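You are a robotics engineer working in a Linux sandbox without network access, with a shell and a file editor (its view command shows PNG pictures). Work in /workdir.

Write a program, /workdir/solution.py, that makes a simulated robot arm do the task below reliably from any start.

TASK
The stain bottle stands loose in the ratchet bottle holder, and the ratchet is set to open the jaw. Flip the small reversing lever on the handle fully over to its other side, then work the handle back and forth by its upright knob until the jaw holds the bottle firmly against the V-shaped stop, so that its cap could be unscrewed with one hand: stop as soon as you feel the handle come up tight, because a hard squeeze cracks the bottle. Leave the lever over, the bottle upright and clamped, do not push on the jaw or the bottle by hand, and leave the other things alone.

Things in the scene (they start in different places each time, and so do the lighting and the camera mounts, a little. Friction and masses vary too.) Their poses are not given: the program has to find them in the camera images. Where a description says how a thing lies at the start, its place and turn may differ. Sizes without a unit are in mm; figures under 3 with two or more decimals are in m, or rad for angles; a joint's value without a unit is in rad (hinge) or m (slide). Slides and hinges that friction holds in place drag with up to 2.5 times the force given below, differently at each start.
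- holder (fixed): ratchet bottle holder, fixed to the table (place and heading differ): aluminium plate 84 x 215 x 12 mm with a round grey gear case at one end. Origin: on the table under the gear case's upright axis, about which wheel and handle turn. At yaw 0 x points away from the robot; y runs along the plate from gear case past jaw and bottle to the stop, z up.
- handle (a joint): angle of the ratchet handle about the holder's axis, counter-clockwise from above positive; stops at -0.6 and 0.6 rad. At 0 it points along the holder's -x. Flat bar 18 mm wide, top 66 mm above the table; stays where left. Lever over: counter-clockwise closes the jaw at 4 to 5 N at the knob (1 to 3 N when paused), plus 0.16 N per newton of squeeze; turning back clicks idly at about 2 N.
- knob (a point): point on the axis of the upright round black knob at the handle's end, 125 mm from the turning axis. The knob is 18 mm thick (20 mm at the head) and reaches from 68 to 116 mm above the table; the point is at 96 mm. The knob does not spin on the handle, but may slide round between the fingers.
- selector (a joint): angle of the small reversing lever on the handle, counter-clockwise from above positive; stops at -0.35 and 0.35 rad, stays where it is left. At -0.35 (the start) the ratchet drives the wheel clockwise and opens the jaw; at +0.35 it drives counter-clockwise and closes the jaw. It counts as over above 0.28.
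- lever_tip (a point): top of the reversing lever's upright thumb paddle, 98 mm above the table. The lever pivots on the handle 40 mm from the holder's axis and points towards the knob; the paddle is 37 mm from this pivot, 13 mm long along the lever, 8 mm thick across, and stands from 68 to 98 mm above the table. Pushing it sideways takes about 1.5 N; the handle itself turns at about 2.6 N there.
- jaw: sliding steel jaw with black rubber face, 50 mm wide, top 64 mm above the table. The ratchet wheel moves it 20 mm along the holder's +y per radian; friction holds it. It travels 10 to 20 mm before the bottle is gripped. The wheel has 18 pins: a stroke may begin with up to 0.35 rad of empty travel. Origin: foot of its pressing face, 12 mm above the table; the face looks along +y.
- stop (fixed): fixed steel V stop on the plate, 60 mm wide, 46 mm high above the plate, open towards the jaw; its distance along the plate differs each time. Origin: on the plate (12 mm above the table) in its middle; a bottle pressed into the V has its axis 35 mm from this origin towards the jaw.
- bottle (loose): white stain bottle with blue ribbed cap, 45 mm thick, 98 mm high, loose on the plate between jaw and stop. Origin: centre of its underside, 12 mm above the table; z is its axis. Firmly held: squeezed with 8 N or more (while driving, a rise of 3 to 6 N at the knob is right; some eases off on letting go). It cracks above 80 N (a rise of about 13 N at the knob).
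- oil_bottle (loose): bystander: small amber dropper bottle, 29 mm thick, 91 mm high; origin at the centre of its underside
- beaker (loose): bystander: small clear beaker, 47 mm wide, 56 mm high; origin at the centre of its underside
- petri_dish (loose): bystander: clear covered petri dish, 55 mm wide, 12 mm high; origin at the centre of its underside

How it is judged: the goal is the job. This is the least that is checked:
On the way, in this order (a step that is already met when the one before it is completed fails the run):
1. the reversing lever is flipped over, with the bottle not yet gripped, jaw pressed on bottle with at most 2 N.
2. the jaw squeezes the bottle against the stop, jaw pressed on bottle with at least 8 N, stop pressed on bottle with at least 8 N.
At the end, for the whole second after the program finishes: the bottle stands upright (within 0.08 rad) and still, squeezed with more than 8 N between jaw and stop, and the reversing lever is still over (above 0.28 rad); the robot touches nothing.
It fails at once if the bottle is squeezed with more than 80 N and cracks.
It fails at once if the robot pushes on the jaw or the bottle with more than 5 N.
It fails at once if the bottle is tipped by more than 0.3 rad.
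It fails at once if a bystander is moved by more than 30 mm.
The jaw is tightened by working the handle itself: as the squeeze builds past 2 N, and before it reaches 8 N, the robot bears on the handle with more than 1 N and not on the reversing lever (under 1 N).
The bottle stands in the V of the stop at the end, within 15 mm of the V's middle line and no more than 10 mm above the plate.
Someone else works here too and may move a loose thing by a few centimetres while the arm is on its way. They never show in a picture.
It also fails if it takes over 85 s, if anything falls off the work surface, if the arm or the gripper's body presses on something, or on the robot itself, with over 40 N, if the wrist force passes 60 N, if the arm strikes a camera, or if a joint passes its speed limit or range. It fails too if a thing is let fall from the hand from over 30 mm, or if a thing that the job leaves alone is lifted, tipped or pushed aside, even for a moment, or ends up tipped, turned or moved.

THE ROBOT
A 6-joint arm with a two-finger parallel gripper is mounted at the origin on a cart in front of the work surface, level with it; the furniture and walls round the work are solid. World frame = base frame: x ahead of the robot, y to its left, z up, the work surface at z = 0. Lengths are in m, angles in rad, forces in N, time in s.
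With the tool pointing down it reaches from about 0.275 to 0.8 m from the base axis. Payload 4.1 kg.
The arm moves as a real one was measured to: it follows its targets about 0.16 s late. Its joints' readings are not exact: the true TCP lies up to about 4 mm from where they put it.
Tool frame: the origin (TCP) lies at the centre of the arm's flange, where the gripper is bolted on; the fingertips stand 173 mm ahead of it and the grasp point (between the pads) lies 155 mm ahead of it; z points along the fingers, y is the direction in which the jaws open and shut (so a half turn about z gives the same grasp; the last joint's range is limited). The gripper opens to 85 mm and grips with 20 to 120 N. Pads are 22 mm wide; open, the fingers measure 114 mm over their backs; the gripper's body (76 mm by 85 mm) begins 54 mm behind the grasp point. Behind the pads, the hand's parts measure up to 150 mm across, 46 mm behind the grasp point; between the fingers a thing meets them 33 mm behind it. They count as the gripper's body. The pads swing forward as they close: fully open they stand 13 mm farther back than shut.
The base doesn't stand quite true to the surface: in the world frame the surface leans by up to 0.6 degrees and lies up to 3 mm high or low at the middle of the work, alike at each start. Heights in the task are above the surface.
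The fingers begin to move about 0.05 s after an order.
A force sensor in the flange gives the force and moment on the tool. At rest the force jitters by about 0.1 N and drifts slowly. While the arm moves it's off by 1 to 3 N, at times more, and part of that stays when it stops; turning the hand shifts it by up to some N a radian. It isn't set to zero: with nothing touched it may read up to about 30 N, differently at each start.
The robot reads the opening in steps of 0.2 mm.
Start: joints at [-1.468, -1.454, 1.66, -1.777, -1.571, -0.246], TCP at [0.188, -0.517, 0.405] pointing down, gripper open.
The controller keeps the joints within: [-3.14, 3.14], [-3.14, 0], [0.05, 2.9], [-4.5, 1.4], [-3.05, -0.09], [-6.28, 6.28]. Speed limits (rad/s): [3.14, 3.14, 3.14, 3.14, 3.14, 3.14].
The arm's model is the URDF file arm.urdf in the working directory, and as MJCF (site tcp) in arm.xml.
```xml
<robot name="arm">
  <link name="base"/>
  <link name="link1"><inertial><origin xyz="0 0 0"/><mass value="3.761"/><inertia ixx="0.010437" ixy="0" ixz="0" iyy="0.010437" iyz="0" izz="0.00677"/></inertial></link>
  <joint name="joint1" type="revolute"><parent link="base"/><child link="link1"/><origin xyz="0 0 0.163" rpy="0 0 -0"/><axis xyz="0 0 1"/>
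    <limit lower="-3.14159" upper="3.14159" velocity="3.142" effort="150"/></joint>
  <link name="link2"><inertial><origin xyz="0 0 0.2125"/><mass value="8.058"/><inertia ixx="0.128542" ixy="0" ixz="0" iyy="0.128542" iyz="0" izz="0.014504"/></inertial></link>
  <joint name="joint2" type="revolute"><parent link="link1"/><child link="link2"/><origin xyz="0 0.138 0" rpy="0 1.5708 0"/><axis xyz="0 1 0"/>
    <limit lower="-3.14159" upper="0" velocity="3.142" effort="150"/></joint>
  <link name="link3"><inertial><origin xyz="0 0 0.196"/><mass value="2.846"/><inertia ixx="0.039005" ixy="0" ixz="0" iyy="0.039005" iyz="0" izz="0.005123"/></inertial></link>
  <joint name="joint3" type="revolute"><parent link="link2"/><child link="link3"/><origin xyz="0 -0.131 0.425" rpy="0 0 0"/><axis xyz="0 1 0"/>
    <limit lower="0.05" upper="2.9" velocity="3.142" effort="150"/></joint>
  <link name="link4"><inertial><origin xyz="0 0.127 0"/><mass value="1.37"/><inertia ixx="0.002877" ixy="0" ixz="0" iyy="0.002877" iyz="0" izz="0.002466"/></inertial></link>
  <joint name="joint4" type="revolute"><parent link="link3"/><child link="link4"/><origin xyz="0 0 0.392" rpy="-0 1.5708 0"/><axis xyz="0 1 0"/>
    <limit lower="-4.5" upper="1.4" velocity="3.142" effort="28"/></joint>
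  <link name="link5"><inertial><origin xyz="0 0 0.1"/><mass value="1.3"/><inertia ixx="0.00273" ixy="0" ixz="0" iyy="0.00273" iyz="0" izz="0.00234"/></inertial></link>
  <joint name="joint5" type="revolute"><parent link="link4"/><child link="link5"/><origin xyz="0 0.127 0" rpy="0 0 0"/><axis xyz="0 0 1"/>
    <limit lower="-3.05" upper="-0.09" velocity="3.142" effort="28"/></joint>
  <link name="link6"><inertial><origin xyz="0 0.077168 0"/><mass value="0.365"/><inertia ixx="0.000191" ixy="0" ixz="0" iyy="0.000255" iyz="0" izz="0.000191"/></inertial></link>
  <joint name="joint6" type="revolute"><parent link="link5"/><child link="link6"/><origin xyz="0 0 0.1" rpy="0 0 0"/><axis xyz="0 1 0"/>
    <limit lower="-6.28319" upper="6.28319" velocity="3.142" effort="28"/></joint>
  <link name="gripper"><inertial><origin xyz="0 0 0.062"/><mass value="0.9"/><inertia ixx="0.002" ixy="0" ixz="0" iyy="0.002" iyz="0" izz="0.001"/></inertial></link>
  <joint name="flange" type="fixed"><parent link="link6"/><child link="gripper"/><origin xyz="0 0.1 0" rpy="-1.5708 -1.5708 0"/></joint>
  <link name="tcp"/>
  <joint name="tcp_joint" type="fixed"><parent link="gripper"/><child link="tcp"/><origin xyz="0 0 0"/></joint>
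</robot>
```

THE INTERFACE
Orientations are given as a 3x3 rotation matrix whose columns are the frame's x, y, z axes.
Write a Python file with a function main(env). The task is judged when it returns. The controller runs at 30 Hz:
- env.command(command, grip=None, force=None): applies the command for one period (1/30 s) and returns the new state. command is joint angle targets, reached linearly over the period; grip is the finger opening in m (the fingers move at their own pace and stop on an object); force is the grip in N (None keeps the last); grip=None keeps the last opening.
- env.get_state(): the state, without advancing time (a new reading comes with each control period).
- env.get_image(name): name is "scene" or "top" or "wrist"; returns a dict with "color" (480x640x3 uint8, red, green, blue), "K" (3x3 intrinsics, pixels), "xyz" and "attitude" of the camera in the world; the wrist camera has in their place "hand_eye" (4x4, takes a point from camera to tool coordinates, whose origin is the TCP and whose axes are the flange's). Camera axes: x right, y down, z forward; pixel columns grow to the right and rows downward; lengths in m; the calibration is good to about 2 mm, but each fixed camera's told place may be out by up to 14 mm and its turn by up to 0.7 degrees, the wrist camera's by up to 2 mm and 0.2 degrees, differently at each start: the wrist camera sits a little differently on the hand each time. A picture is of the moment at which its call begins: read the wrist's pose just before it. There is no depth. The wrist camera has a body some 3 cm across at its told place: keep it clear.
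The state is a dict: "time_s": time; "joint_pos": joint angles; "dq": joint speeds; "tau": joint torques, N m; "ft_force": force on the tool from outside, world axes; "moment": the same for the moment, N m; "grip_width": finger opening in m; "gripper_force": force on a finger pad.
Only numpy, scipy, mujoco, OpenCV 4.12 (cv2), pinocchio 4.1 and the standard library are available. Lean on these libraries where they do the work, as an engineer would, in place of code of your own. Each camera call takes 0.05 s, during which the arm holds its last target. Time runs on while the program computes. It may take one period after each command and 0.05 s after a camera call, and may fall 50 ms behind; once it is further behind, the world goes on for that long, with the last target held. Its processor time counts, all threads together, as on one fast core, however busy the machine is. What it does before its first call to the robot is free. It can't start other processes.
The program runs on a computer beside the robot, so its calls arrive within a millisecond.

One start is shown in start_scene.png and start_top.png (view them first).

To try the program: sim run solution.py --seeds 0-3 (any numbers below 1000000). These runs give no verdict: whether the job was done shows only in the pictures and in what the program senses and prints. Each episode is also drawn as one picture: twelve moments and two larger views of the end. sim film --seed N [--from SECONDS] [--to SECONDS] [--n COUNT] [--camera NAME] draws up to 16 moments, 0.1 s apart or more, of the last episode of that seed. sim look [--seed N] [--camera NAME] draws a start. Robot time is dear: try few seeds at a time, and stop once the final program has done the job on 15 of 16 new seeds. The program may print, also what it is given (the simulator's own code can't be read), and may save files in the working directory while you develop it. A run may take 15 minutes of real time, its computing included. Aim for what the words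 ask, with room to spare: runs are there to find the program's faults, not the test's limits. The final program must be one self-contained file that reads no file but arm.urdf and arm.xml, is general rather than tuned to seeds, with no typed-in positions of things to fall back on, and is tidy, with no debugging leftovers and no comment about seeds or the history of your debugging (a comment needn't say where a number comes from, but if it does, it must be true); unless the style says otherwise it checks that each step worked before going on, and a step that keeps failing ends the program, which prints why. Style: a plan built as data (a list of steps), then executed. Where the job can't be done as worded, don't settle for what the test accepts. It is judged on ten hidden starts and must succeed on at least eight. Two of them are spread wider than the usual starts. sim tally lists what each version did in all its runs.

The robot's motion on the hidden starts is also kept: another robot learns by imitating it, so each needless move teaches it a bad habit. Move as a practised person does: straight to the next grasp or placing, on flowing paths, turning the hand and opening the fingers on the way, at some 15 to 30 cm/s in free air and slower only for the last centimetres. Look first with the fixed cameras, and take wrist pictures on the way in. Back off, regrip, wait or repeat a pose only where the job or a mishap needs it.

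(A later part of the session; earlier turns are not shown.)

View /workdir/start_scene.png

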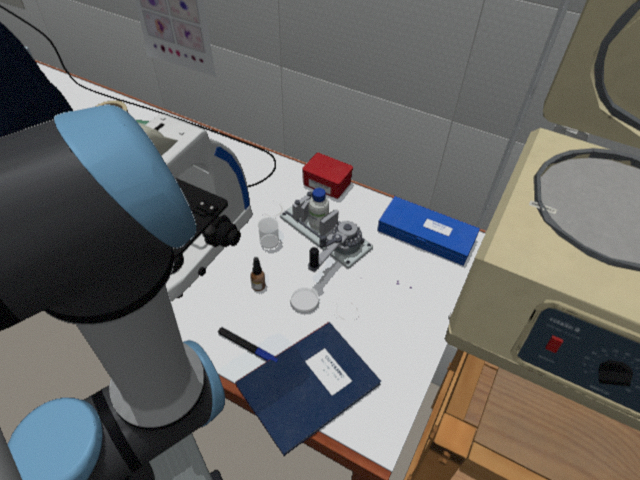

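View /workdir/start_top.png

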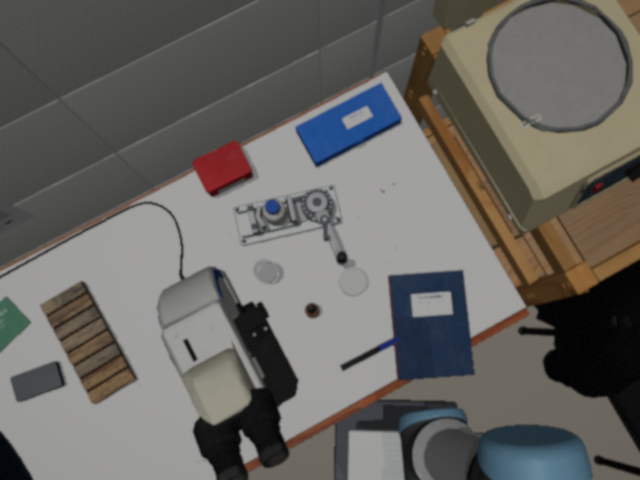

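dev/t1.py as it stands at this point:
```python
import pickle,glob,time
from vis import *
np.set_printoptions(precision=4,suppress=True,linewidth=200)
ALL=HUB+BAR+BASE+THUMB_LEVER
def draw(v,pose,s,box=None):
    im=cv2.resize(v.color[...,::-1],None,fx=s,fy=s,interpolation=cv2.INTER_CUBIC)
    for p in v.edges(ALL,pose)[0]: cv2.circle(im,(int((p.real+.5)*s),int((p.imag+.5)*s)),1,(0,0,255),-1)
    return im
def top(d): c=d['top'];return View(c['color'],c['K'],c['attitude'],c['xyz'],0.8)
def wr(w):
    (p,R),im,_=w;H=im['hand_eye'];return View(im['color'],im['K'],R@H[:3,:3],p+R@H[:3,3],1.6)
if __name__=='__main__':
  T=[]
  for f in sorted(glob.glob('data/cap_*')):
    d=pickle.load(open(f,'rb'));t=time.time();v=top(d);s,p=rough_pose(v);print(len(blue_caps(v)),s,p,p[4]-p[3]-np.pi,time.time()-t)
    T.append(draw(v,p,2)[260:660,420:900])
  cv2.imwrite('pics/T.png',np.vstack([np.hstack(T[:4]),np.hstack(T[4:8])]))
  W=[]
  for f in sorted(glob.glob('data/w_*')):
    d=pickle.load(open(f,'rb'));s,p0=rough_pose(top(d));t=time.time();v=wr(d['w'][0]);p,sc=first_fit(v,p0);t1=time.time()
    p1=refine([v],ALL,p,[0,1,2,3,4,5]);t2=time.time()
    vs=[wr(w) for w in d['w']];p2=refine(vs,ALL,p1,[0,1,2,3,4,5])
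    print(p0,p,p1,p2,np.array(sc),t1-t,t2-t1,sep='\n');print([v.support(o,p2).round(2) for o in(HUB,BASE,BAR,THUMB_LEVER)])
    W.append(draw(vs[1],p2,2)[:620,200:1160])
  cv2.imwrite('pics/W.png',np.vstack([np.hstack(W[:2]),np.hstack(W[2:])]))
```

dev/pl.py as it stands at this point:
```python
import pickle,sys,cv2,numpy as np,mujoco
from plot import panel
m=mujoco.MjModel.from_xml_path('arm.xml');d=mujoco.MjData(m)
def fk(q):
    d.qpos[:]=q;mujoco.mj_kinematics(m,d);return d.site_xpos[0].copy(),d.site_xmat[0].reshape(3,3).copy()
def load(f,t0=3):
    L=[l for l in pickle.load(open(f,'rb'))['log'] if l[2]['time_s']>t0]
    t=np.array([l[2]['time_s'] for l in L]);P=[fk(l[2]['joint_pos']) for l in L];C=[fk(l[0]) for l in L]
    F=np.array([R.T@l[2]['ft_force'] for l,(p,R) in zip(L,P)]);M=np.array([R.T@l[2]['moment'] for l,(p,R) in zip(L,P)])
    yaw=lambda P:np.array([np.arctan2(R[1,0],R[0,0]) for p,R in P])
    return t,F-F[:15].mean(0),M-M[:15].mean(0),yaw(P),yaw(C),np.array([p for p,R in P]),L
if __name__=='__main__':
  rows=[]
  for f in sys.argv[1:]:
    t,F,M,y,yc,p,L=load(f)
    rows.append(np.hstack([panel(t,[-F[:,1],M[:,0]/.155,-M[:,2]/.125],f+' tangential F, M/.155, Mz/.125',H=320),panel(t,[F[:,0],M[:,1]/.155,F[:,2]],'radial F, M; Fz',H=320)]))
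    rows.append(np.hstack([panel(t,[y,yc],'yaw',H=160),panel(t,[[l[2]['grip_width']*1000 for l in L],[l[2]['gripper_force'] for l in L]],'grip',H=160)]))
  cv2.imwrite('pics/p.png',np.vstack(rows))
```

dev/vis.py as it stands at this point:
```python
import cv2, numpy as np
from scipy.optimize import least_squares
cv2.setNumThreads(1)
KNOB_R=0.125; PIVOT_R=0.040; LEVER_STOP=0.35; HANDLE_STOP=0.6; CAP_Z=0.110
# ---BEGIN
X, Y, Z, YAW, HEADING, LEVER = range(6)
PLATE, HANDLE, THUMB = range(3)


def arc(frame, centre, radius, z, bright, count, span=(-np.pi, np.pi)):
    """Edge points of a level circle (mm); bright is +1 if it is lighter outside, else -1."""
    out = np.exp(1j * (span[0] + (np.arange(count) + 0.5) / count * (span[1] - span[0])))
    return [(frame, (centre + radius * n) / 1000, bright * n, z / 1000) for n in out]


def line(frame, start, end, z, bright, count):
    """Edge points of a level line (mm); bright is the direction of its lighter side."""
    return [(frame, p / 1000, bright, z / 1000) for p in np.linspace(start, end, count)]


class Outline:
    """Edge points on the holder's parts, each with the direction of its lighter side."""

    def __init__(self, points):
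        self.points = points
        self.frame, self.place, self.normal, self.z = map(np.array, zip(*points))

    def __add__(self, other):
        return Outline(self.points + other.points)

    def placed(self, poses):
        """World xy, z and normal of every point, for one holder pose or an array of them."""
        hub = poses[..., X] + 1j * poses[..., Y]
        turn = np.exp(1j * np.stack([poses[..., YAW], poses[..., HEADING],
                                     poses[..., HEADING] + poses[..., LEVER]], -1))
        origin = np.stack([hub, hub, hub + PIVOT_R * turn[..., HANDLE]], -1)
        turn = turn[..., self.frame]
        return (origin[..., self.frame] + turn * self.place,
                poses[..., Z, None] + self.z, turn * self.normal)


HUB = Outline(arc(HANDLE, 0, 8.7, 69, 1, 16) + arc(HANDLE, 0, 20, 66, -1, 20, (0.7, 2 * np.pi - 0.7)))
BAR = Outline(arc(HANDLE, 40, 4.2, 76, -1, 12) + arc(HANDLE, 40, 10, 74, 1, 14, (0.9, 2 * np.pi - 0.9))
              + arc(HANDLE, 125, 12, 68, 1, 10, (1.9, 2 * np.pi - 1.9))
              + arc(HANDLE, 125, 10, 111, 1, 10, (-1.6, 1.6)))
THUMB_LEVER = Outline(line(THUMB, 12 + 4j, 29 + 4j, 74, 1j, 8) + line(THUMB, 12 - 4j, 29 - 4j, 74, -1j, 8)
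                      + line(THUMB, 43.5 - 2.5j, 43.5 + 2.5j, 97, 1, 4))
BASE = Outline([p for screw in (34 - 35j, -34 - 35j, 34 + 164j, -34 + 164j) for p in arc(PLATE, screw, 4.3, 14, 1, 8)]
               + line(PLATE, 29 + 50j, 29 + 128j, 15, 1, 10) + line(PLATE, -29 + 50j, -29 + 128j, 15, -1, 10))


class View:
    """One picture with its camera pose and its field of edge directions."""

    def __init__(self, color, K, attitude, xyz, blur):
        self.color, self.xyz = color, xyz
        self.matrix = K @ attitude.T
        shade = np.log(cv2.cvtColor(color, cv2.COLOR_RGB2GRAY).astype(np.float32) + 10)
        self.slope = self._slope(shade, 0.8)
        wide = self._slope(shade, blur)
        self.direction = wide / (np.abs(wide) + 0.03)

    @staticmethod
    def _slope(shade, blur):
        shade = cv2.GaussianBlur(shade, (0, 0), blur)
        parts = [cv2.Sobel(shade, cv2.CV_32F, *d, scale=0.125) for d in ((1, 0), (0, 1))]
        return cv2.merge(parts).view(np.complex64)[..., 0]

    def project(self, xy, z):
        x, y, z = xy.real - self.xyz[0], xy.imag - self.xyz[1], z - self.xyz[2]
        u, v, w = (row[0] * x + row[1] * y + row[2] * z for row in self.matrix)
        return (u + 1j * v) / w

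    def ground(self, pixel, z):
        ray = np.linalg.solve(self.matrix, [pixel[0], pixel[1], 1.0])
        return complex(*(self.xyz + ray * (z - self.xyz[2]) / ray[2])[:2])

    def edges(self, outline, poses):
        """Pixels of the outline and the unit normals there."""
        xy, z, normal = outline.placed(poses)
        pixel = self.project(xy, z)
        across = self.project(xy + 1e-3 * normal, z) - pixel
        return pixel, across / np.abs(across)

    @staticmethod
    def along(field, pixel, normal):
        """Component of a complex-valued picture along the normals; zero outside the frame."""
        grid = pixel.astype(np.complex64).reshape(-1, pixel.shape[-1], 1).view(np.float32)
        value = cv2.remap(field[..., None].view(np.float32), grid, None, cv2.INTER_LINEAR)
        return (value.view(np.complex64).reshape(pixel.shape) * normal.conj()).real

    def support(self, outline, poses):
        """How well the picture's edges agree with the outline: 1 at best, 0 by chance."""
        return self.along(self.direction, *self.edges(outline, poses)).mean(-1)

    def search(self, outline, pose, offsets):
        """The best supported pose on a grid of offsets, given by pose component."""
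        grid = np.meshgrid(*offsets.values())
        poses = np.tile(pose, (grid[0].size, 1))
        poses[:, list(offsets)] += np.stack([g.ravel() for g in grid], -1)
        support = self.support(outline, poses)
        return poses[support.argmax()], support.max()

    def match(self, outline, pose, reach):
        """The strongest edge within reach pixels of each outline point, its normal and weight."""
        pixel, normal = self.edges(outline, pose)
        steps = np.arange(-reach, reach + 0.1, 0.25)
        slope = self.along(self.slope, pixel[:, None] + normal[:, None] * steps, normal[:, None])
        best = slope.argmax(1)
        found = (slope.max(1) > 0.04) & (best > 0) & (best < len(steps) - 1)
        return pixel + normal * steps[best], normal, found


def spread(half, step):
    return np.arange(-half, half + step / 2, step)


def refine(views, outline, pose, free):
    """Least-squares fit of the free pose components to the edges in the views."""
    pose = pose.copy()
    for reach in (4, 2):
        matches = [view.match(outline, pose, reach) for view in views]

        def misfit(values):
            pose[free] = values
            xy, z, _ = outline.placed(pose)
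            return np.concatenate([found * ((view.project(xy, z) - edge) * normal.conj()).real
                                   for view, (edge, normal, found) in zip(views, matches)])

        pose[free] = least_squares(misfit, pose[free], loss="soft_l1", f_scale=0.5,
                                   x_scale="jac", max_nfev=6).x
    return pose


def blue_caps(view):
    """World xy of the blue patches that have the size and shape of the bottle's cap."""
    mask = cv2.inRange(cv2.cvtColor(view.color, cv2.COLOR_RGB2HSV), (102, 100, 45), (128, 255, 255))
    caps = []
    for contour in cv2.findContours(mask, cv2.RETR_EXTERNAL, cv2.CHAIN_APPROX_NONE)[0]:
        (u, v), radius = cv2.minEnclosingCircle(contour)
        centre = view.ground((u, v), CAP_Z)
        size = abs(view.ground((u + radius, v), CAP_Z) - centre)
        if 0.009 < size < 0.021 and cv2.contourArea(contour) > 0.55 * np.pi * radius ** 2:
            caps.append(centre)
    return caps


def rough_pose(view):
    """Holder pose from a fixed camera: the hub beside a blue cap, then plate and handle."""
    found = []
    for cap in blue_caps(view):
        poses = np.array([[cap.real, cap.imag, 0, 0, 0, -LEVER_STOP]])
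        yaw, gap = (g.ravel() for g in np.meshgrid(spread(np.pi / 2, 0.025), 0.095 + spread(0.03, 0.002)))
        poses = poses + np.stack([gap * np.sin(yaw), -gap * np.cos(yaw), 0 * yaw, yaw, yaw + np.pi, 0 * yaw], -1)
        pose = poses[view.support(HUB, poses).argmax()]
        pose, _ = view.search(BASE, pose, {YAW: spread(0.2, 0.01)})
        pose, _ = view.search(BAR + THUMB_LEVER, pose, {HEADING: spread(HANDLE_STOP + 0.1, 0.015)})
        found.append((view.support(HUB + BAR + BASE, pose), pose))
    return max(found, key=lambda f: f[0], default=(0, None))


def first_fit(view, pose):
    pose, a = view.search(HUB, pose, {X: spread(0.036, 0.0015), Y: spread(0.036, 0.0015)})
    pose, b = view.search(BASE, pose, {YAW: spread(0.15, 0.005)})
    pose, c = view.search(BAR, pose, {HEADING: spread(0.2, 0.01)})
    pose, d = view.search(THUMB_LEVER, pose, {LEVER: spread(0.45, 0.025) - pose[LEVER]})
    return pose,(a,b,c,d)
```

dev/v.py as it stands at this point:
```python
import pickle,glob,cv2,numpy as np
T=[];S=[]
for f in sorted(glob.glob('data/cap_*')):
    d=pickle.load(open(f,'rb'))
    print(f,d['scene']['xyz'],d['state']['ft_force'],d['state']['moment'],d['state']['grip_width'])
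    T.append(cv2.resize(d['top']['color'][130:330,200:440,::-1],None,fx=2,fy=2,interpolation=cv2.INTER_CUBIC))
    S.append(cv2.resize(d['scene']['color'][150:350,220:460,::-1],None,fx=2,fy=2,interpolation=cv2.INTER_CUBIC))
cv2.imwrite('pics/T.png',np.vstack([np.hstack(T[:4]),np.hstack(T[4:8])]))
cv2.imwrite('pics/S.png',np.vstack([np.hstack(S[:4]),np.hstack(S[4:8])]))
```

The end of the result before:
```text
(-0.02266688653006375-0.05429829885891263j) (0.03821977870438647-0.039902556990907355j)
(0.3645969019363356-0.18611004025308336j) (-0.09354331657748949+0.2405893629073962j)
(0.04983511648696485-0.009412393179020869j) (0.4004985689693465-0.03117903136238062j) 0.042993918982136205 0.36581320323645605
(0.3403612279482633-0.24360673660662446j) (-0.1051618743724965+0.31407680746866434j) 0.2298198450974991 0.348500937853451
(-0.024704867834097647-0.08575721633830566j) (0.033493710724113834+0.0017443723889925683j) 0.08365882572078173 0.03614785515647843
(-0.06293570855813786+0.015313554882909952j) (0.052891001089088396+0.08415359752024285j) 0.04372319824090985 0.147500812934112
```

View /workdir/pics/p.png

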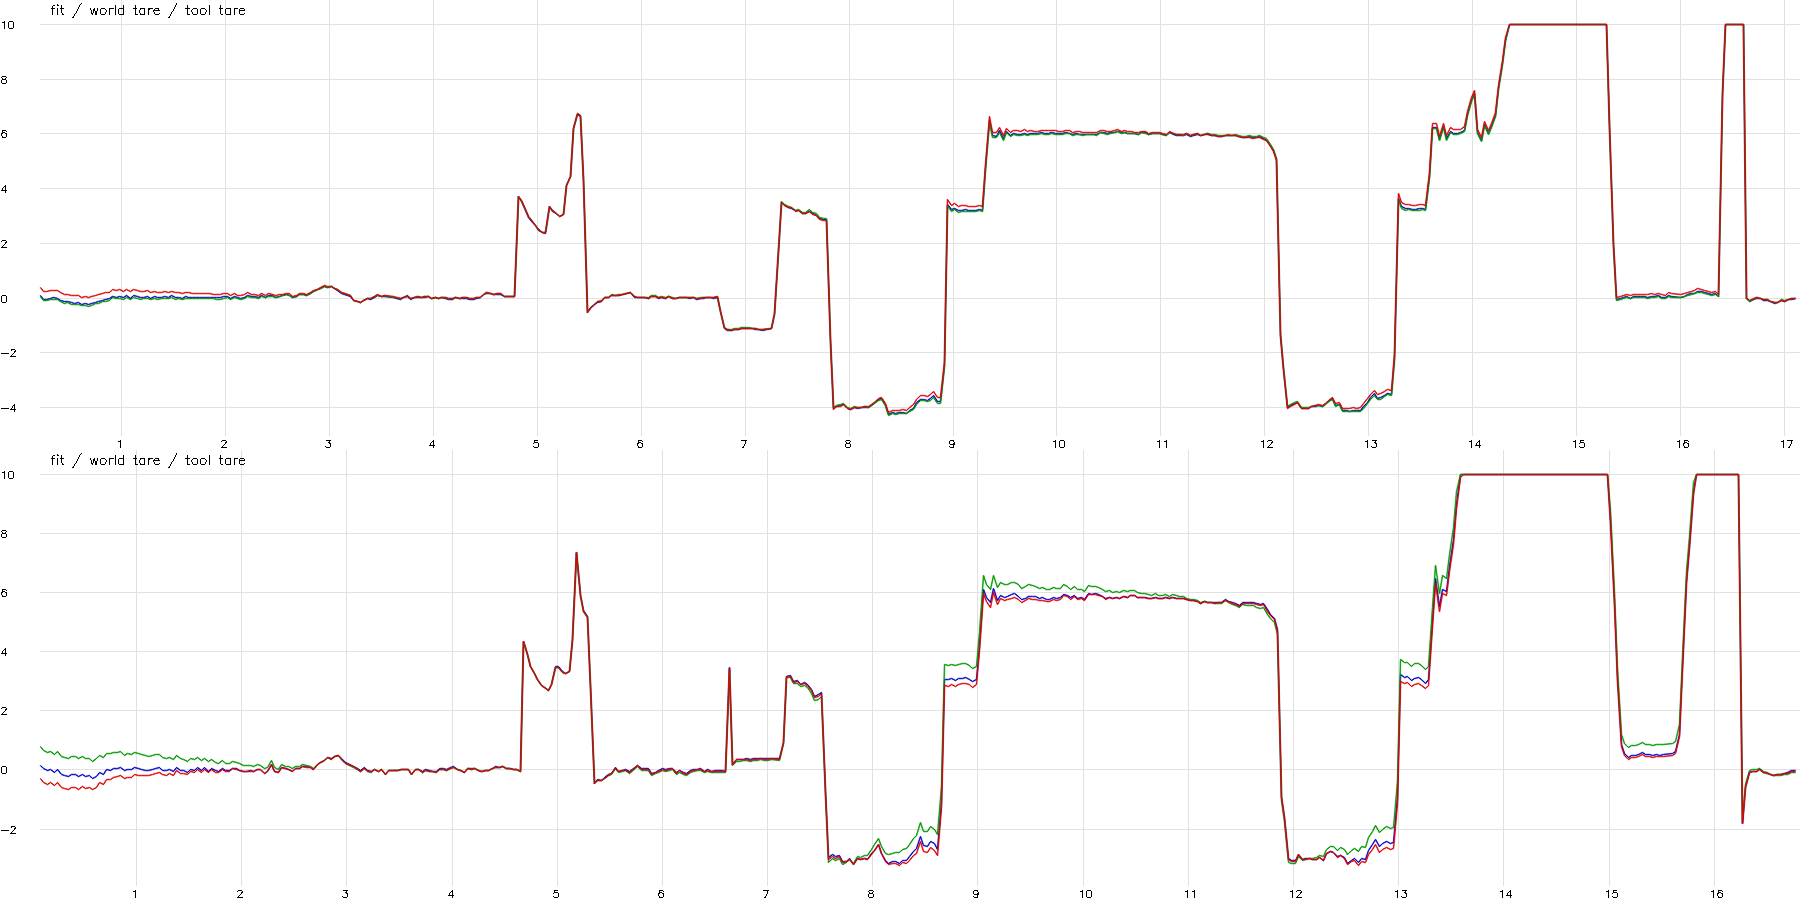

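```bash
cd /workdir; cat > dev/cal.py <<'E'
from t1 import *
from pl import fk
S=[]
for f in sorted(glob.glob('data/w_*')):
    d=pickle.load(open(f,'rb'));s,p0=rough_pose(top(d));vs=[wr(w) for w in d['w']];p,_=first_fit(vs[0],p0);S.append([vs,refine(vs,ALL,refine(vs[:1],ALL,p,list(range(6))),list(range(6)))])
for f in sorted(glob.glob('data/r_*')):
    I=pickle.load(open(f,'rb'))['ims'];s,p0=rough_pose(top({'top':I[0][2]}));vs=[wr((fk(s['joint_pos']),im,0)) for n,s,im in I[1:3]];p,_=first_fit(vs[0],p0);S.append([vs,refine(vs,ALL,p,list(range(6)))])
names='r1 z1 r2 r3 z3 r4 z4 r5 r6 z6 w sx sy0 sy1 sr sz rail rz'.split()
g0=np.array([8.7,69,20,4.2,76,10,74,12,10,111,4,34,-35,164,4.3,14,29,15.])
def mk(g):
    r1,z1,r2,r3,z3,r4,z4,r5,r6,z6,w,sx,sy0,sy1,sr,sz,rail,rz=g
    return Outline(arc(1,0,r1,z1,1,16)+arc(1,0,r2,66,-1,20,(.7,5.58))+arc(1,40,r3,z3,-1,12)+arc(1,40,r4,z4,1,14,(.9,5.38))+arc(1,125,r5,68,1,10,(1.9,4.38))+arc(1,125,r6,z6,1,10,(-1.6,1.6))
     +line(2,12+w*1j,29+w*1j,z4,1j,8)+line(2,12-w*1j,29-w*1j,z4,-1j,8)+[p for s in(sx+sy0*1j,-sx+sy0*1j,sx+sy1*1j,-sx+sy1*1j) for p in arc(0,s,sr,sz,1,8)]+line(0,rail+50j,rail+128j,rz,1,10)+line(0,-rail+50j,-rail+128j,rz,-1,10))
x=np.r_[g0,np.concatenate([p for _,p in S])];n=len(g0)
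for reach in(6,4,3,2):
    o=mk(x[:n]);ms=[[v.match(o,x[n+6*i:n+6*i+6],reach) for v in vs] for i,(vs,_) in enumerate(S)]
    def res(x):
        o=mk(x[:n]);r=[(x[:n]-g0)*.1]
        for i,(vs,_) in enumerate(S):
            xy,z,_=o.placed(x[n+6*i:n+6*i+6])
            r+=[f*((v.project(xy,z)-e)*nn.conj()).real for v,(e,nn,f) in zip(vs,ms[i])]
        return np.concatenate(r)
    x=least_squares(res,x,loss='soft_l1',f_scale=.5,x_scale='jac',max_nfev=15).x
print(dict(zip(names,x[:n].round(2).tolist())));print(x[n:].reshape(-1,6),np.std(res(x)))
E
python3 dev/cal.py
```

```text
{'r1': 8.96, 'z1': 69.07, 'r2': 20.33, 'r3': 3.97, 'z3': 76.71, 'r4': 10.11, 'z4': 70.4, 'r5': 12.06, 'r6': 9.32, 'z6': 113.32, 'w': 4.61, 'sx': 33.76, 'sy0': -35.89, 'sy1': 161.68, 'sr': 4.47, 'sz': 17.47, 'rail': 28.53, 'rz': 18.9}
[[ 0.6102  0.1127 -0.0025  0.3639  3.6397 -0.2986]
 [ 0.5793  0.0482 -0.0015 -0.5047  2.7754 -0.322 ]
 [ 0.5745  0.0933 -0.0017 -0.135   3.1093 -0.3384]
 [ 0.6266  0.1041 -0.0023  0.26    3.2029 -0.3293]
 [ 0.5746  0.0934 -0.0017 -0.1361  3.1086 -0.3418]
 [ 0.5794  0.0485 -0.0019 -0.508   2.7783 -0.3272]] 0.5089656708921605
```

```bash
cd /workdir; cat > solution.py <<'E'
"""Clamp the stain bottle in the ratchet holder.

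An edge model of the holder is fitted to a fixed camera's picture, then to wrist pictures taken on
the way in. The half-open hand comes down round the reversing lever, pushes it over with one pad,
slides out along the handle to the knob and ratchets until the handle is felt to come up tight.

Points and directions in the table's plane are complex numbers, x + iy. Units are m, rad, N and s.
"""
from collections import namedtuple

import cv2
import mujoco
import numpy as np
from scipy.interpolate import BSpline
from scipy.optimize import least_squares
from scipy.spatial.transform import Rotation

cv2.setNumThreads(1)

# The robot
DT = 1 / 30
LAG = 0.15                 # the arm follows its targets this late
TIP = 0.173                # flange to fingertips
MOMENT_ARM = 0.24          # moment reading per newton of sideways force at the pads
BUMP = 12.0                # a force that means a collision on a free move
TUCK_RADIUS = 0.33         # the swing to the bench is drawn in towards this radius

# Edges of the fixed furniture beside the work (centrifuge, microscope) that strokes keep clear of
FURNITURE = [(0.51 - 0.14j, 0.79 + 0.02j), (0.24 + 0.24j, 0.38 + 0.32j)]
CLEARANCE = 0.095

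# The holder
KNOB_R = 0.125
PIVOT_R = 0.040
HUB_Z = 0.067
LEVER_STOP = 0.35
HANDLE_STOP = 0.6
PITCH = 2 * np.pi / 18     # of the wheel's pins
LEVER_OVER = 0.30

# Handling
OPENING = 0.050            # passes both the paddle and the knob
WORK_TIP = 0.080           # fingertip height: above the lever's arm, below the top of its paddle
PAD_WHEN_OVER = 0.0067     # offset of the pushing pad from the handle's middle line, lever over
OVERTRAVEL = 0.004
LEVER_FORCE_LIMIT = 14.0
GRIP_FORCE = 20.0

# Ratcheting; angles and speeds are the handle's, forces are at the knob
SWEEP = (-0.53, 0.50)
SWEEP_RESERVE = 0.05       # a stroke may run on this far when the squeeze has already begun
PAWL_MARGIN = 0.07         # turning back this far past a pin lets the pawl drop behind it
TAKE_UP = PITCH + 0.06     # by now the first stroke drives the jaw but cannot yet squeeze
TURNS_TO_GRIP = (0.5, 1.0)  # range of wheel travel before the bottle is gripped
BACK_SPEED, DRIVE_SPEED, FEEL_SPEED, TURN_ACCEL = 1.1, 0.6, 0.27, 4.0
ENGAGE_STEP = 1.2          # driving the jaw takes at least this much more than empty travel
RISE_FIRM, RISE_TIGHT, RISE_AIM = 3.0, 4.3, 5.5
KNOB_FORCE_LIMIT = 18.0
COMPLIANCE = 2e-4          # m/s per N with which the hand yields across the knob's arc


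class Mishap(Exception):
    """A step did not work; the message says why."""


def spread(half, step):
    return np.arange(-half, half + step / 2, step)


# ------------------------------------------------------------------------------------------ vision

# A holder pose: hub position, table height, plate yaw, the handle's world heading, lever angle
X, Y, Z, YAW, HEADING, LEVER = range(6)
PLATE, HANDLE, THUMB = range(3)


def hub_of(pose):
    return pose[..., X] + 1j * pose[..., Y]


def arc(part, centre, radius, z, bright, count, span=(-np.pi, np.pi)):
    """Edge points of a level circle (mm); bright is 1 if it is lighter outside, else -1."""
    outward = np.exp(1j * (span[0] + (np.arange(count) + 0.5) / count * (span[1] - span[0])))
    return [(part, (centre + radius * n) / 1000, bright * n, z / 1000) for n in outward]


def line(part, start, end, z, bright, count):
    """Edge points of a level line (mm); bright is the direction of its lighter side."""
    return [(part, p / 1000, bright, z / 1000) for p in np.linspace(start, end, count)]


class Outline:
    """Edge points on the holder's parts, each with the direction of its lighter side."""

    def __init__(self, *pieces):
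        self.points = [point for piece in pieces for point in piece]
        self.part, self.place, self.normal, self.z = map(np.array, zip(*self.points))

    def __add__(self, other):
        return Outline(self.points, other.points)

    def placed(self, poses):
        """World xy, z and normal of every point, for one holder pose or an array of them."""
        hub, heading = hub_of(poses), poses[..., HEADING]
        turn = np.exp(1j * np.stack([poses[..., YAW], heading, heading + poses[..., LEVER]], -1))
        origin = np.stack([hub, hub, hub + PIVOT_R * turn[..., HANDLE]], -1)
        turn = turn[..., self.part]
        return (origin[..., self.part] + turn * self.place,
                poses[..., Z, None] + self.z, turn * self.normal)


HUB = Outline(arc(HANDLE, 0, 9, 69, 1, 16),                      # dark boss
              arc(HANDLE, 0, 20.2, 66, -1, 20, (0.7, 5.6)))      # light disc
PIVOT = Outline(arc(HANDLE, 40, 4, 76.5, -1, 12),                # light pin
                arc(HANDLE, 40, 10, 74, 1, 14, (0.9, 5.4)))      # dark ring
KNOB = Outline(arc(HANDLE, 125, 12, 68, 1, 10, (1.9, 4.4)),      # collar
               arc(HANDLE, 125, 9.5, 113, 1, 10, (-1.6, 1.6)))   # head
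THUMB_LEVER = Outline(line(THUMB, 12 + 4.2j, 29 + 4.2j, 74, 1j, 8),
                      line(THUMB, 12 - 4.2j, 29 - 4.2j, 74, -1j, 8),
                      line(THUMB, 43.5 - 2.5j, 43.5 + 2.5j, 97, 1, 4))
BASE = Outline(*[arc(PLATE, complex(x, y), 4.5, 16, 1, 8)        # corner screws and rails
                 for x in (-34, 34) for y in (-36, 162)],
               line(PLATE, 28.5 + 50j, 28.5 + 128j, 18, 1, 10),
               line(PLATE, -28.5 + 50j, -28.5 + 128j, 18, -1, 10))
HANDLE_PARTS = PIVOT + KNOB + THUMB_LEVER
HOLDER = HUB + BASE + HANDLE_PARTS
GOOD_SUPPORT = 0.4


def sample(field, pixels):
    """Values of a float32 picture at complex pixel positions; zero outside it."""
    grid = pixels.astype(np.complex64).reshape(-1, pixels.shape[-1], 1).view(np.float32)
    return cv2.remap(field, grid, None, cv2.INTER_LINEAR).reshape(pixels.shape + field.shape[2:])


def component(field, pixels, normals):
    """Component of a two-channel picture along the normals."""
    value = sample(field, pixels)
    return value[..., 0] * normals.real + value[..., 1] * normals.imag


def gradient(shade, blur):
    shade = cv2.GaussianBlur(shade, (0, 0), blur)
    return [cv2.Sobel(shade, cv2.CV_32F, *order, scale=0.125) for order in ((1, 0), (0, 1))]


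class View:
    """One picture with its camera pose. Edges are taken in log brightness, so shade spares them."""

    def __init__(self, image, attitude, xyz, blur):
        self.xyz = xyz
        self.matrix = image["K"] @ attitude.T
        self.shade = np.log(cv2.cvtColor(image["color"], cv2.COLOR_RGB2GRAY) + np.float32(10))
        self.slope = cv2.merge(gradient(self.shade, 0.8))
        wide = gradient(self.shade, blur)
        size = cv2.magnitude(*wide) + 0.03
        self.direction = cv2.merge([part / size for part in wide])

    def project(self, xy, z):
        x, y, z = xy.real - self.xyz[0], xy.imag - self.xyz[1], z - self.xyz[2]
        u, v, w = (row[0] * x + row[1] * y + row[2] * z for row in self.matrix)
        return (u + 1j * v) / w

    def edges(self, outline, poses):
        """Pixels of the outline and the unit normals there."""
        xy, z, normal = outline.placed(poses)
        pixels = self.project(xy, z)
        across = self.project(xy + 1e-3 * normal, z) - pixels
        return pixels, across / np.abs(across)

    def support(self, outline, poses):
        """How well the picture's edges agree with the outline: 1 at best, 0 by chance."""
        return component(self.direction, *self.edges(outline, poses)).mean(-1)

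    def search(self, outline, pose, offsets):
        """The best supported pose on a grid of offsets, given by pose component."""
        grid = np.meshgrid(*offsets.values())
        poses = np.tile(pose, (grid[0].size, 1))
        poses[:, list(offsets)] += np.stack([axis.ravel() for axis in grid], -1)
        return poses[self.support(outline, poses).argmax()]

    def match(self, outline, pose, reach):
        """The strongest edge within reach pixels of each point, its normal, and if there is one."""
        pixels, normals = self.edges(outline, pose)
        steps = spread(reach, 0.25)
        slope = component(self.slope, pixels[:, None] + normals[:, None] * steps, normals[:, None])
        best = slope.argmax(1)
        found = (slope.max(1) > 0.04) & (best > 0) & (best < len(steps) - 1)
        return pixels + normals * steps[best], normals, found


def refine(views, outline, pose, free):
    """Least-squares fit of the free pose components to the edges in the views."""
    def misfit(values, matches):
        trial = pose.copy()
        trial[free] = values
        xy, z, _ = outline.placed(trial)
        return np.concatenate([found * ((view.project(xy, z) - edge) * normal.conj()).real
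                               for view, (edge, normal, found) in zip(views, matches)])

    pose = pose.copy()
    for reach in (4, 2):
        matches = [view.match(outline, pose, reach) for view in views]
        pose[free] = least_squares(misfit, pose[free], args=(matches,), loss="soft_l1",
                                   f_scale=0.5, x_scale="jac", max_nfev=6).x
    return pose


def hub_candidates(view, count=5, cell=0.002):
    """Places within the arm's reach that look most like the hub's dark, light and dark rings."""
    table = np.arange(0.25, 0.85, cell)[:, None] + 1j * spread(0.5, cell)
    radius = np.abs(spread(0.028, cell)[:, None] + 1j * spread(0.028, cell))
    rings = cv2.GaussianBlur(np.float32((radius > 0.009) & (radius < 0.020)), (0, 0), 1)
    rings = (rings - rings[radius < 0.028].mean()) * (radius < 0.028)
    likeness = cv2.filter2D(sample(view.shade, view.project(table, HUB_Z)), -1, rings)
    likeness[likeness < cv2.dilate(likeness, np.ones((15, 15)))] = -np.inf
    return table.ravel()[np.argsort(-likeness.ravel())[:count]]


def rough_pose(view):
    """The holder's most likely pose in a fixed camera's picture."""
    poses = []
    for hub in hub_candidates(view):
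        pose = np.array([hub.real, hub.imag, 0, 0, np.pi, -LEVER_STOP])
        pose = view.search(HUB, pose, {X: spread(0.003, 0.001), Y: spread(0.003, 0.001)})
        pose = view.search(BASE, pose, {YAW: spread(np.pi / 2, 0.01)})
        poses.append(view.search(HANDLE_PARTS, pose,
                                 {HEADING: pose[YAW] + spread(HANDLE_STOP, 0.015)}))
    return max(poses, key=lambda pose: view.support(HOLDER, pose))


def fine_pose(view, pose):
    """The holder's pose in a wrist picture, given a rough one."""
    pose = view.search(HUB, pose, {X: spread(0.039, 0.0015), Y: spread(0.039, 0.0015)})
    pose = view.search(BASE, pose, {YAW: spread(0.15, 0.005)})
    pose = view.search(PIVOT + KNOB, pose, {HEADING: spread(0.2, 0.01)})
    return refine([view], HOLDER, pose, [X, Y, Z, YAW, HEADING, LEVER])


def handle_pose(view, pose):
    """The holder's pose with the handle's and the lever's angles measured afresh."""
    pose = view.search(HANDLE_PARTS, pose, {
        HEADING: pose[YAW] + np.pi + spread(HANDLE_STOP + 0.03, 0.015) - pose[HEADING],
        LEVER: spread(LEVER_STOP + 0.05, 0.04) - pose[LEVER]})
    fit = refine([view], HUB + HANDLE_PARTS, pose, [X, Y, HEADING, LEVER])
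    if view.support(PIVOT + THUMB_LEVER, fit) < GOOD_SUPPORT:
        raise Mishap("the wrist camera cannot make out the lever")
    return fit


# --------------------------------------------------------------------------------------------- arm

class Arm:
    """The arm with its hand pointing down. A hand pose is the flange's x, y, z and yaw."""

    def __init__(self, env):
        self.env = env
        self.model = mujoco.MjModel.from_xml_path("arm.xml")
        self.data = mujoco.MjData(self.model)
        self.state = env.get_state()
        self.joints = np.array(self.state["joint_pos"])
        self.target = self.pose = self._read_pose()
        self.readings = []
        self._record()
        self.start_reading = self.readings[0]
        self.tare()

    def _flange(self, joints):
        self.data.qpos[:] = joints
        mujoco.mj_kinematics(self.model, self.data)
        site = self.data.site("tcp")
        return site.xpos.copy(), site.xmat.reshape(3, 3).copy()

    def _read_pose(self):
        xyz, attitude = self._flange(self.state["joint_pos"])
        return np.append(xyz, np.arctan2(attitude[1, 0], attitude[0, 0]))

    def _record(self):
        reading = [np.exp(1j * self.pose[3]), complex(*self.state["moment"][:2]),
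                   self.state["ft_force"][2]]
        self.readings = self.readings[-4:] + [reading]

    def command(self, pose, grip=None):
        """Send a hand pose for one control period."""
        goal = Rotation.from_euler("xz", [np.pi, pose[3]]).as_matrix()
        jacobian = np.zeros((6, 6))
        for _ in range(2):
            xyz, attitude = self._flange(self.joints)
            mujoco.mj_comPos(self.model, self.data)
            mujoco.mj_jacSite(self.model, self.data, jacobian[:3], jacobian[3:], 0)
            error = np.r_[pose[:3] - xyz, Rotation.from_matrix(goal @ attitude.T).as_rotvec()]
            self.joints = self.joints + np.linalg.solve(jacobian, error)
        self.target = np.array(pose)
        self.state = self.env.command(self.joints, grip=grip, force=GRIP_FORCE)
        self.pose = self._read_pose()
        self._record()

    def hold(self, until, seconds, grip=None):
        """Keep the target until the condition is met, for at most the given time."""
        for _ in range(round(seconds / DT)):
            if until():
                return
            self.command(self.target, grip)

    def settle(self, within):
        self.hold(lambda: np.linalg.norm((self.target - self.pose)[:3]) < within, 0.4)

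    def tare(self):
        """Zero the sensor while nothing is touched.

        Part of the moment's offset turns with the hand. That part follows from how the reading
        has changed since the start, as far as the hand has turned since then.
        """
        self.zero_turn, self.zero_moment, lift = np.mean(self.readings, axis=0)
        self.zero_lift = lift.real
        turned = self.zero_turn - self.start_reading[0]
        changed = self.zero_moment - self.start_reading[1]
        self.turning_offset = changed * np.conj(turned) / (abs(turned) ** 2 + 0.02)

    @property
    def side_force(self):
        """Level force on the fingers, from the moment: it is far quieter than the force reading."""
        turn, moment, _ = self.readings[-1]
        offset = self.zero_moment + self.turning_offset * (turn - self.zero_turn)
        return 1j * (moment - offset) / MOMENT_ARM

    @property
    def lift_force(self):
        return self.readings[-1][2] - self.zero_lift

    @property
    def xy(self):
        return complex(*self.pose[:2])

    @property
    def width(self):
        return self.state["grip_width"]

    def fixed_view(self, name):
        image = self.env.get_image(name)
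        return View(image, image["attitude"], image["xyz"], blur=0.8)

    def wrist_view(self):
        xyz, attitude = self._flange(self.env.get_state()["joint_pos"])
        image = self.env.get_image("wrist")
        mount = image["hand_eye"]
        return View(image, attitude @ mount[:3, :3], xyz + attitude @ mount[:3, 3], blur=1.6)


def spline_weights(points, speeds, accel=0.6):
    """Weights of the control points, one row per period, along their B-spline from rest to rest."""
    count = len(points)
    degree = min(3, count - 1)
    knots = np.r_[np.zeros(degree), np.linspace(0, 1, count - degree + 1), np.ones(degree)]
    basis = BSpline(knots, np.eye(count), degree)
    u = np.linspace(0, 1, 300)
    steps = np.linalg.norm(np.diff(basis(u) @ points[:, :3], axis=0), axis=1) + 1e-9
    length = np.r_[0, np.cumsum(steps)]
    limit = basis(u) @ speeds
    limit[[0, -1]] = 0
    speed = np.sqrt((limit ** 2 + 2 * accel * np.abs(length[:, None] - length)).min(1))
    time = np.r_[0, np.cumsum(2 * steps / (speed[1:] + speed[:-1]))]
    return basis(np.interp(np.arange(DT, time[-1] + DT, DT), time, u))


# A path's control point in the handle's frame: distance out from the hub, offset to the
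# counter-clockwise side, fingertip height, and the speed there
Way = namedtuple("Way", "out side tip speed")


def hand_at(holder, out, side, tip):
    """Hand pose over the handle: the fingers close across it, the camera is on the hub's side."""
    xy = hub_of(holder) + np.exp(1j * holder[HEADING]) * complex(out, side)
    return np.array([xy.real, xy.imag, holder[Z] + tip + TIP, holder[HEADING] - np.pi])


class Job:
    """What the steps share: the arm, the holder's pose as last seen, and the crank in hand."""

    def __init__(self, env):
        self.arm = Arm(env)
        self.holder = None
        self.crank = None

    def travel(self, route, grip=None, via=()):
        """Follow a route, yielding each period. It bends smoothly to a newly seen holder pose."""
        lead_in = [self.arm.target, *via]

        def points(holder):
            return np.array(lead_in + [hand_at(holder, *way[:3]) for way in route])

        speeds = [route[0].speed] * len(lead_in) + [way.speed for way in route]
        eased, smooth = self.holder.copy(), self.holder.copy()
        for weights in spline_weights(points(self.holder), np.array(speeds)):
            eased += 0.35 * (self.holder - eased)
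            smooth += 0.35 * (eased - smooth)
            self.arm.command(weights @ points(smooth), grip)
            yield

    def expect_free(self):
        force = np.hypot(abs(self.arm.side_force), self.arm.lift_force)
        if force > BUMP:
            raise Mishap(f"the hand met something with {force:.0f} N")


# -------------------------------------------------------------------------------------- ratcheting

def clear_sweep(holder):
    """Lowest and highest heading of a stroke: at least half the sweep, away from the furniture."""
    headings = holder[YAW] + np.pi + np.linspace(*SWEEP, 100)
    knob = hub_of(holder) + KNOB_R * np.exp(1j * headings)
    room = np.min([np.abs(knob - a - (b - a) * np.clip(((knob - a) / (b - a)).real, 0, 1))
                   for a, b in FURNITURE], axis=0)
    clear = headings[room >= min(CLEARANCE, np.median(room))]
    return clear[0], clear[-1]


class Crank:
    """Turns the gripped knob about the hub and keeps track of how the handle feels."""

    def __init__(self, arm, holder):
        self.arm, self.holder = arm, holder.copy()
        self.low, self.high = clear_sweep(holder)
        self.radius, self.tip = KNOB_R, WORK_TIP
        self.steps, self.loads = [], []    # angle turned and resistance, each period forwards
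        self.level = -np.inf               # resistance of driving the free jaw

    @property
    def target(self):
        return self.holder[HEADING]

    @property
    def heading(self):
        return np.pi + np.angle(hub_of(self.holder) - self.arm.xy)

    @property
    def force(self):
        """Force on the hand: the real part is outwards, the imaginary part counter-clockwise."""
        return self.arm.side_force * np.exp(-1j * self.heading)

    @property
    def rise(self):
        return -self.force.imag - self.level

    @property
    def driven(self):
        """Angle through which the wheel has been driven, leaving out the empty travel."""
        return sum(step for step, load in zip(self.steps, self.loads)
                   if load > self.level - ENGAGE_STEP)

    def turn_to(self, heading):
        """One period on the knob's arc, yielding to forces across it."""
        lift = self.arm.lift_force
        self.radius += COMPLIANCE * DT * self.force.real
        self.tip += COMPLIANCE * DT * (lift - np.clip(lift, -3, 3))
        self.holder[HEADING] = heading
        self.arm.command(hand_at(self.holder, self.radius, 0, self.tip))
        if not knob_between_pads(self.arm):
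            raise Mishap("the knob slipped out of the fingers")

    def back(self, end):
        """Turn the handle idly clockwise."""
        speed = 0.0
        while self.target > end:
            speed = min(speed + TURN_ACCEL * DT, BACK_SPEED,
                        np.sqrt(2 * TURN_ACCEL * (self.target - end)))
            self.turn_to(max(self.target - speed * DT, end))
            if self.force.imag > KNOB_FORCE_LIMIT:
                raise Mishap("the handle is blocked on its way back")

    def note(self, step):
        """Follow the driving resistance: freely at first, later only where it lies level."""
        self.steps.append(step)
        self.loads.append(-self.force.imag)
        behind = np.cumsum(self.steps[::-1])
        recent = self.loads[-max(3, np.searchsorted(behind, 0.06) + 1):]
        if behind[-1] < TAKE_UP:
            self.level = np.median(self.loads[-3:])
        elif np.ptp(recent) < 0.6 and np.median(recent) > self.level - ENGAGE_STEP:
            self.level = np.median(recent)

    def forward(self):
        """One driving stroke; True if the handle came up tight.

        The target's lead over the hand shrinks as the resistance rises, so that the lagging arm
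        does not run on into a hard squeeze.
        """
        speed = 0.0
        while True:
            before = self.heading
            rise = max(self.rise, 0.0) if sum(self.steps) >= TAKE_UP else 0.0
            if rise > RISE_TIGHT:
                if self.stays_tight():
                    return True
                continue
            end = self.high + SWEEP_RESERVE * (rise > 1.0)
            if before > end - 0.015:
                return False
            cruise = np.interp(self.driven, [0.25, 0.38], [DRIVE_SPEED, FEEL_SPEED])
            speed = min(speed + TURN_ACCEL * DT, cruise,
                        np.sqrt(2 * TURN_ACCEL * max(end - self.target, 0)))
            lead = cruise * (LAG + DT) * (1 - rise / RISE_AIM)
            self.turn_to(max(self.target, min(self.target + speed * DT, before + lead)))
            if self.heading > before:
                self.note(self.heading - before)
            if self.loads and self.loads[-1] > KNOB_FORCE_LIMIT:
                raise Mishap("the handle is too stiff to turn")

    def stays_tight(self):
        """Stop turning; the resistance falls again if the bottle was only settling into the V."""
        if self.rise > RISE_AIM:
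            self.turn_to(min(self.target, self.heading + 0.01))
        self.arm.hold(lambda: self.rise < RISE_FIRM, 0.25)
        return self.rise >= RISE_FIRM

    def wind_up(self):
        """Turn back by as many pins as the jaw may still need and the sweep allows."""
        needed = np.ceil((TURNS_TO_GRIP[1] + 0.1 - self.driven) / PITCH)
        room = (self.target - self.low - PAWL_MARGIN) // PITCH
        pins = max(1, min(needed, room))
        self.back(max(self.low, self.target - pins * PITCH - PAWL_MARGIN))


def knob_between_pads(arm):
    return 0.014 < arm.width < 0.023


# ------------------------------------------------------------------------------------------- steps

def find_holder(job, cameras):
    for name in cameras:
        view = job.arm.fixed_view(name)
        job.holder = rough_pose(view)
        if view.support(HOLDER, job.holder) > GOOD_SUPPORT:
            return
    raise Mishap("no fixed camera shows the holder")


def reach_lever(job, route):
    """Swing over the handle and come down round the paddle, with two pictures on the way."""
    arm = job.arm
    goal = hand_at(job.holder, *route[-1][:3])
    via = []
    if np.linalg.norm((goal - arm.target)[:2]) > 0.3:
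        middle = (goal + arm.target) / 2
        middle[:2] *= TUCK_RADIUS / np.linalg.norm(middle[:2])
        middle[2] = arm.target[2] + 0.025
        via.append(middle)
    views = []
    for _ in job.travel(route, OPENING, via):
        above = arm.pose[2] - goal[2]
        if not views and abs(arm.xy - complex(*goal[:2])) < 0.015 and above > 0.09:
            arm.tare()
            views.append(arm.wrist_view())
            fit = fine_pose(views[0], job.holder)
            if min(views[0].support(part, fit) for part in (HUB, HOLDER)) < GOOD_SUPPORT:
                raise Mishap("the wrist camera cannot make out the holder")
            job.holder = fit
        elif len(views) == 1 and above < 0.08:
            views.append(arm.wrist_view())
            job.holder = refine(views, HOLDER, job.holder, [X, Y, Z, YAW, HEADING, LEVER])
        if views:
            job.expect_free()


def push_lever(job, route):
    job.arm.tare()
    for _ in job.travel(route):
        if abs(job.arm.side_force) > LEVER_FORCE_LIMIT:
            break
    job.arm.settle(0.001)


def take_knob(job, route):
    arm = job.arm
    if arm.width < OPENING - 0.005:
        arm.hold(lambda: arm.width > OPENING - 0.005, 1.0, OPENING)
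        job.holder = handle_pose(arm.wrist_view(), job.holder)
    for _ in job.travel(route):
        job.expect_free()
    arm.command(arm.target, grip=0.0)
    arm.hold(lambda: arm.width < 0.032, 1.0)
    if abs(arm.side_force) < 1.5:
        arm.tare()
    arm.hold(lambda: arm.state["gripper_force"] > 0.7 * GRIP_FORCE, 1.0)


def ratchet(job):
    crank = job.crank = Crank(job.arm, job.holder)
    crank.back(crank.low)
    for _ in range(8):
        if crank.forward():
            job.holder[HEADING] = crank.heading
            return
        if crank.driven > 1.6 * TURNS_TO_GRIP[1]:
            break
        crank.wind_up()
    raise Mishap("the handle does not come up tight")


def let_go(job, route):
    arm = job.arm
    arm.hold(lambda: arm.width > 0.034, 1.0, OPENING)
    for _ in job.travel(route):
        job.expect_free()
    arm.settle(0.002)


# ------------------------------------------------------------------------------------------ checks

def check_round_lever(job):
    job.expect_free()
    if abs(job.arm.width - OPENING) > 0.004:
        raise Mishap("the fingers are not open round the lever")


def check_lever_over(job):
    job.holder = handle_pose(job.arm.wrist_view(), job.holder)
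    if job.holder[LEVER] < LEVER_OVER:
        raise Mishap(f"the lever stands at {job.holder[LEVER]:.2f} rad")


def check_knob_held(job):
    if not knob_between_pads(job.arm):
        raise Mishap(f"the fingers closed to {job.arm.width * 1000:.0f} mm, not on the knob")


def check_tight(job):
    crank = job.crank
    print(f"tight after {crank.driven:.2f} rad of the wheel: "
          f"{crank.rise:.1f} N more than the {crank.level:.1f} N of driving the jaw")
    if crank.driven < 0.6 * TURNS_TO_GRIP[0]:
        raise Mishap("the handle stiffened before the jaw could have reached the bottle")


def check_left_clamped(job):
    if abs(job.arm.side_force) > 2.0:
        raise Mishap("the hand still touches something")
    check_lever_over(job)


# -------------------------------------------------------------------------------------------- plan

Step = namedtuple("Step", "name action arguments check tries")
PUSH_END = OPENING / 2 + PAD_WHEN_OVER + OVERTRAVEL

PLAN = [
    Step("find the holder", find_holder, [("top", "scene")], None, 2),
    Step("reach round the lever", reach_lever,
         [[Way(0.085, -0.003, 0.255, 0.30), Way(0.073, -0.003, 0.195, 0.16),
           Way(0.073, -0.003, 0.135, 0.14), Way(0.073, -0.003, WORK_TIP, 0.08)]],
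         check_round_lever, 3),
    Step("push the lever over", push_lever,
         [[Way(0.073, 0.008, WORK_TIP, 0.07), Way(0.079, 0.018, WORK_TIP, 0.06),
           Way(0.078, PUSH_END, WORK_TIP, 0.05)]],
         check_lever_over, 4),
    Step("take the knob", take_knob,
         [[Way(0.082, 0.004, WORK_TIP, 0.15), Way(0.100, 0, WORK_TIP, 0.15),
           Way(KNOB_R, 0, WORK_TIP, 0.10)]],
         check_knob_held, 2),
    Step("ratchet until tight", ratchet, [], check_tight, 1),
    Step("let go", let_go, [[Way(KNOB_R, 0, 0.150, 0.18)]], check_left_clamped, 2),
]


def run(step, job):
    """Do a step until its check passes; False if it keeps failing."""
    for attempt in range(1, step.tries + 1):
        try:
            step.action(job, *step.arguments)
            if step.check:
                step.check(job)
            return True
        except Mishap as mishap:
            print(f"{step.name}, try {attempt} of {step.tries}: {mishap}")
    return False


def main(env):
    job = Job(env)
    for step in PLAN:
        if not run(step, job):
            print(f"stopped: could not {step.name}")
            job.arm.hold(lambda: job.arm.width > OPENING - 0.005, 1.0, OPENING)
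            return
    print(f"done: the bottle is clamped and the lever stands at {job.holder[LEVER]:.2f} rad")
E
cat > dev/t2.py <<'E'
import sys,pickle,glob,time;sys.path.insert(0,'.')
from solution import *
from pl import fk
np.set_printoptions(precision=4,suppress=True,linewidth=200)
fv=lambda c:View(c,c['attitude'],c['xyz'],0.8)
def wv(s,im):
    p,R=fk(s['joint_pos']);H=im['hand_eye'];return View(im,R@H[:3,:3],p+R@H[:3,3],1.6)
if __name__=='__main__':
  for f in sorted(glob.glob('data/cap_*')):
    d=pickle.load(open(f,'rb'))
    for n in('top','scene'):
        t=time.time();v=fv(d[n]);p=rough_pose(v);t=time.time()-t;c=hub_candidates(v)
        print(n,p,round(v.support(HOLDER,p),2),'rank',np.abs(c-hub_of(p)).argmin(),round(t,3),np.array(clear_sweep(p))-np.pi-p[YAW])
  for f in sorted(glob.glob('data/r_*'))[:2]:
    I=pickle.load(open(f,'rb'))['ims'];p=rough_pose(fv(I[0][2]));t=time.time();v=wv(*I[1][1:]);p=fine_pose(v,p);print(p,time.time()-t)
    for n,s,im in I[2:]:
        t=time.time();v=wv(s,im)
        try:q=handle_pose(v,p);print(q,v.support(PIVOT+THUMB_LEVER,q),time.time()-t)
        except Mishap as e:print(e)
E
python3 dev/t2.py
```

```text
top [ 0.817  -0.395   0.     -1.3608  2.2308 -0.35  ] 0.2 rank 2 0.324 [-0.53  0.5 ]
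scene [ 0.408  -0.202   0.     -1.3208  1.4158 -0.35  ] 0.18 rank 2 0.088 [-0.4676  0.5   ]
top [ 0.7    -0.379   0.      0.7192  3.5458 -0.35  ] 0.12 rank 3 0.125 [-0.53  0.5 ]
scene [ 0.454  -0.277   0.     -0.3608  2.6008 -0.35  ] 0.14 rank 2 0.082 [-0.53  0.5 ]
top [ 0.713  -0.407   0.      0.7592  3.3008 -0.35  ] 0.13 rank 3 0.067 [-0.53  0.5 ]
scene [ 0.403  -0.201   0.     -1.3308  1.4208 -0.35  ] 0.19 rank 2 0.087 [-0.4988  0.5   ]
top [ 0.851  -0.421   0.     -1.3108  2.2358 -0.35  ] 0.18 rank 1 0.073 [-0.53  0.5 ]
scene [ 0.452  -0.265   0.     -0.2208  2.6058 -0.35  ] 0.16 rank 2 0.078 [-0.53  0.5 ]
top [ 0.851  -0.42    0.     -1.2708  2.4258 -0.35  ] 0.15 rank 0 0.075 [-0.53  0.5 ]
scene [ 0.372  -0.21    0.     -1.3408  2.2658 -0.35  ] 0.2 rank 2 0.08 [-0.53  0.5 ]
top [ 0.738  -0.413   0.     -0.4008  2.5308 -0.35  ] 0.18 rank 4 0.079 [-0.53  0.5 ]
scene [ 0.393  -0.181   0.      0.6092  3.1508 -0.35  ] 0.11 rank 1 0.08 [-0.53  0.5 ]
top [ 0.845  -0.417   0.     -1.3408  2.2808 -0.35  ] 0.19 rank 0 0.091 [-0.53  0.5 ]
scene [ 0.756  -0.325   0.      0.4292  3.5258 -0.35  ] 0.13 rank 4 0.115 [-0.53  0.5 ]
top [ 0.851  -0.431   0.     -1.2808  2.2658 -0.35  ] 0.16 rank 1 0.107 [-0.53  0.5 ]
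scene [ 0.381  -0.206   0.     -1.3208  1.7758 -0.35  ] 0.17 rank 3 0.121 [-0.53  0.5 ]
[ 0.674  -0.446   0.      0.5992  3.0908 -0.35  ] 0.05703401565551758
the wrist camera cannot make out the lever
the wrist camera cannot make out the lever
the wrist camera cannot make out the lever
the wrist camera cannot make out the lever
the wrist camera cannot make out the lever
[ 0.454  -0.398   0.     -1.0608  2.4658 -0.35  ] 0.05188870429992676
the wrist camera cannot make out the lever
the wrist camera cannot make out the lever
the wrist camera cannot make out the lever
the wrist camera cannot make out the lever
the wrist camera cannot make out the lever
```

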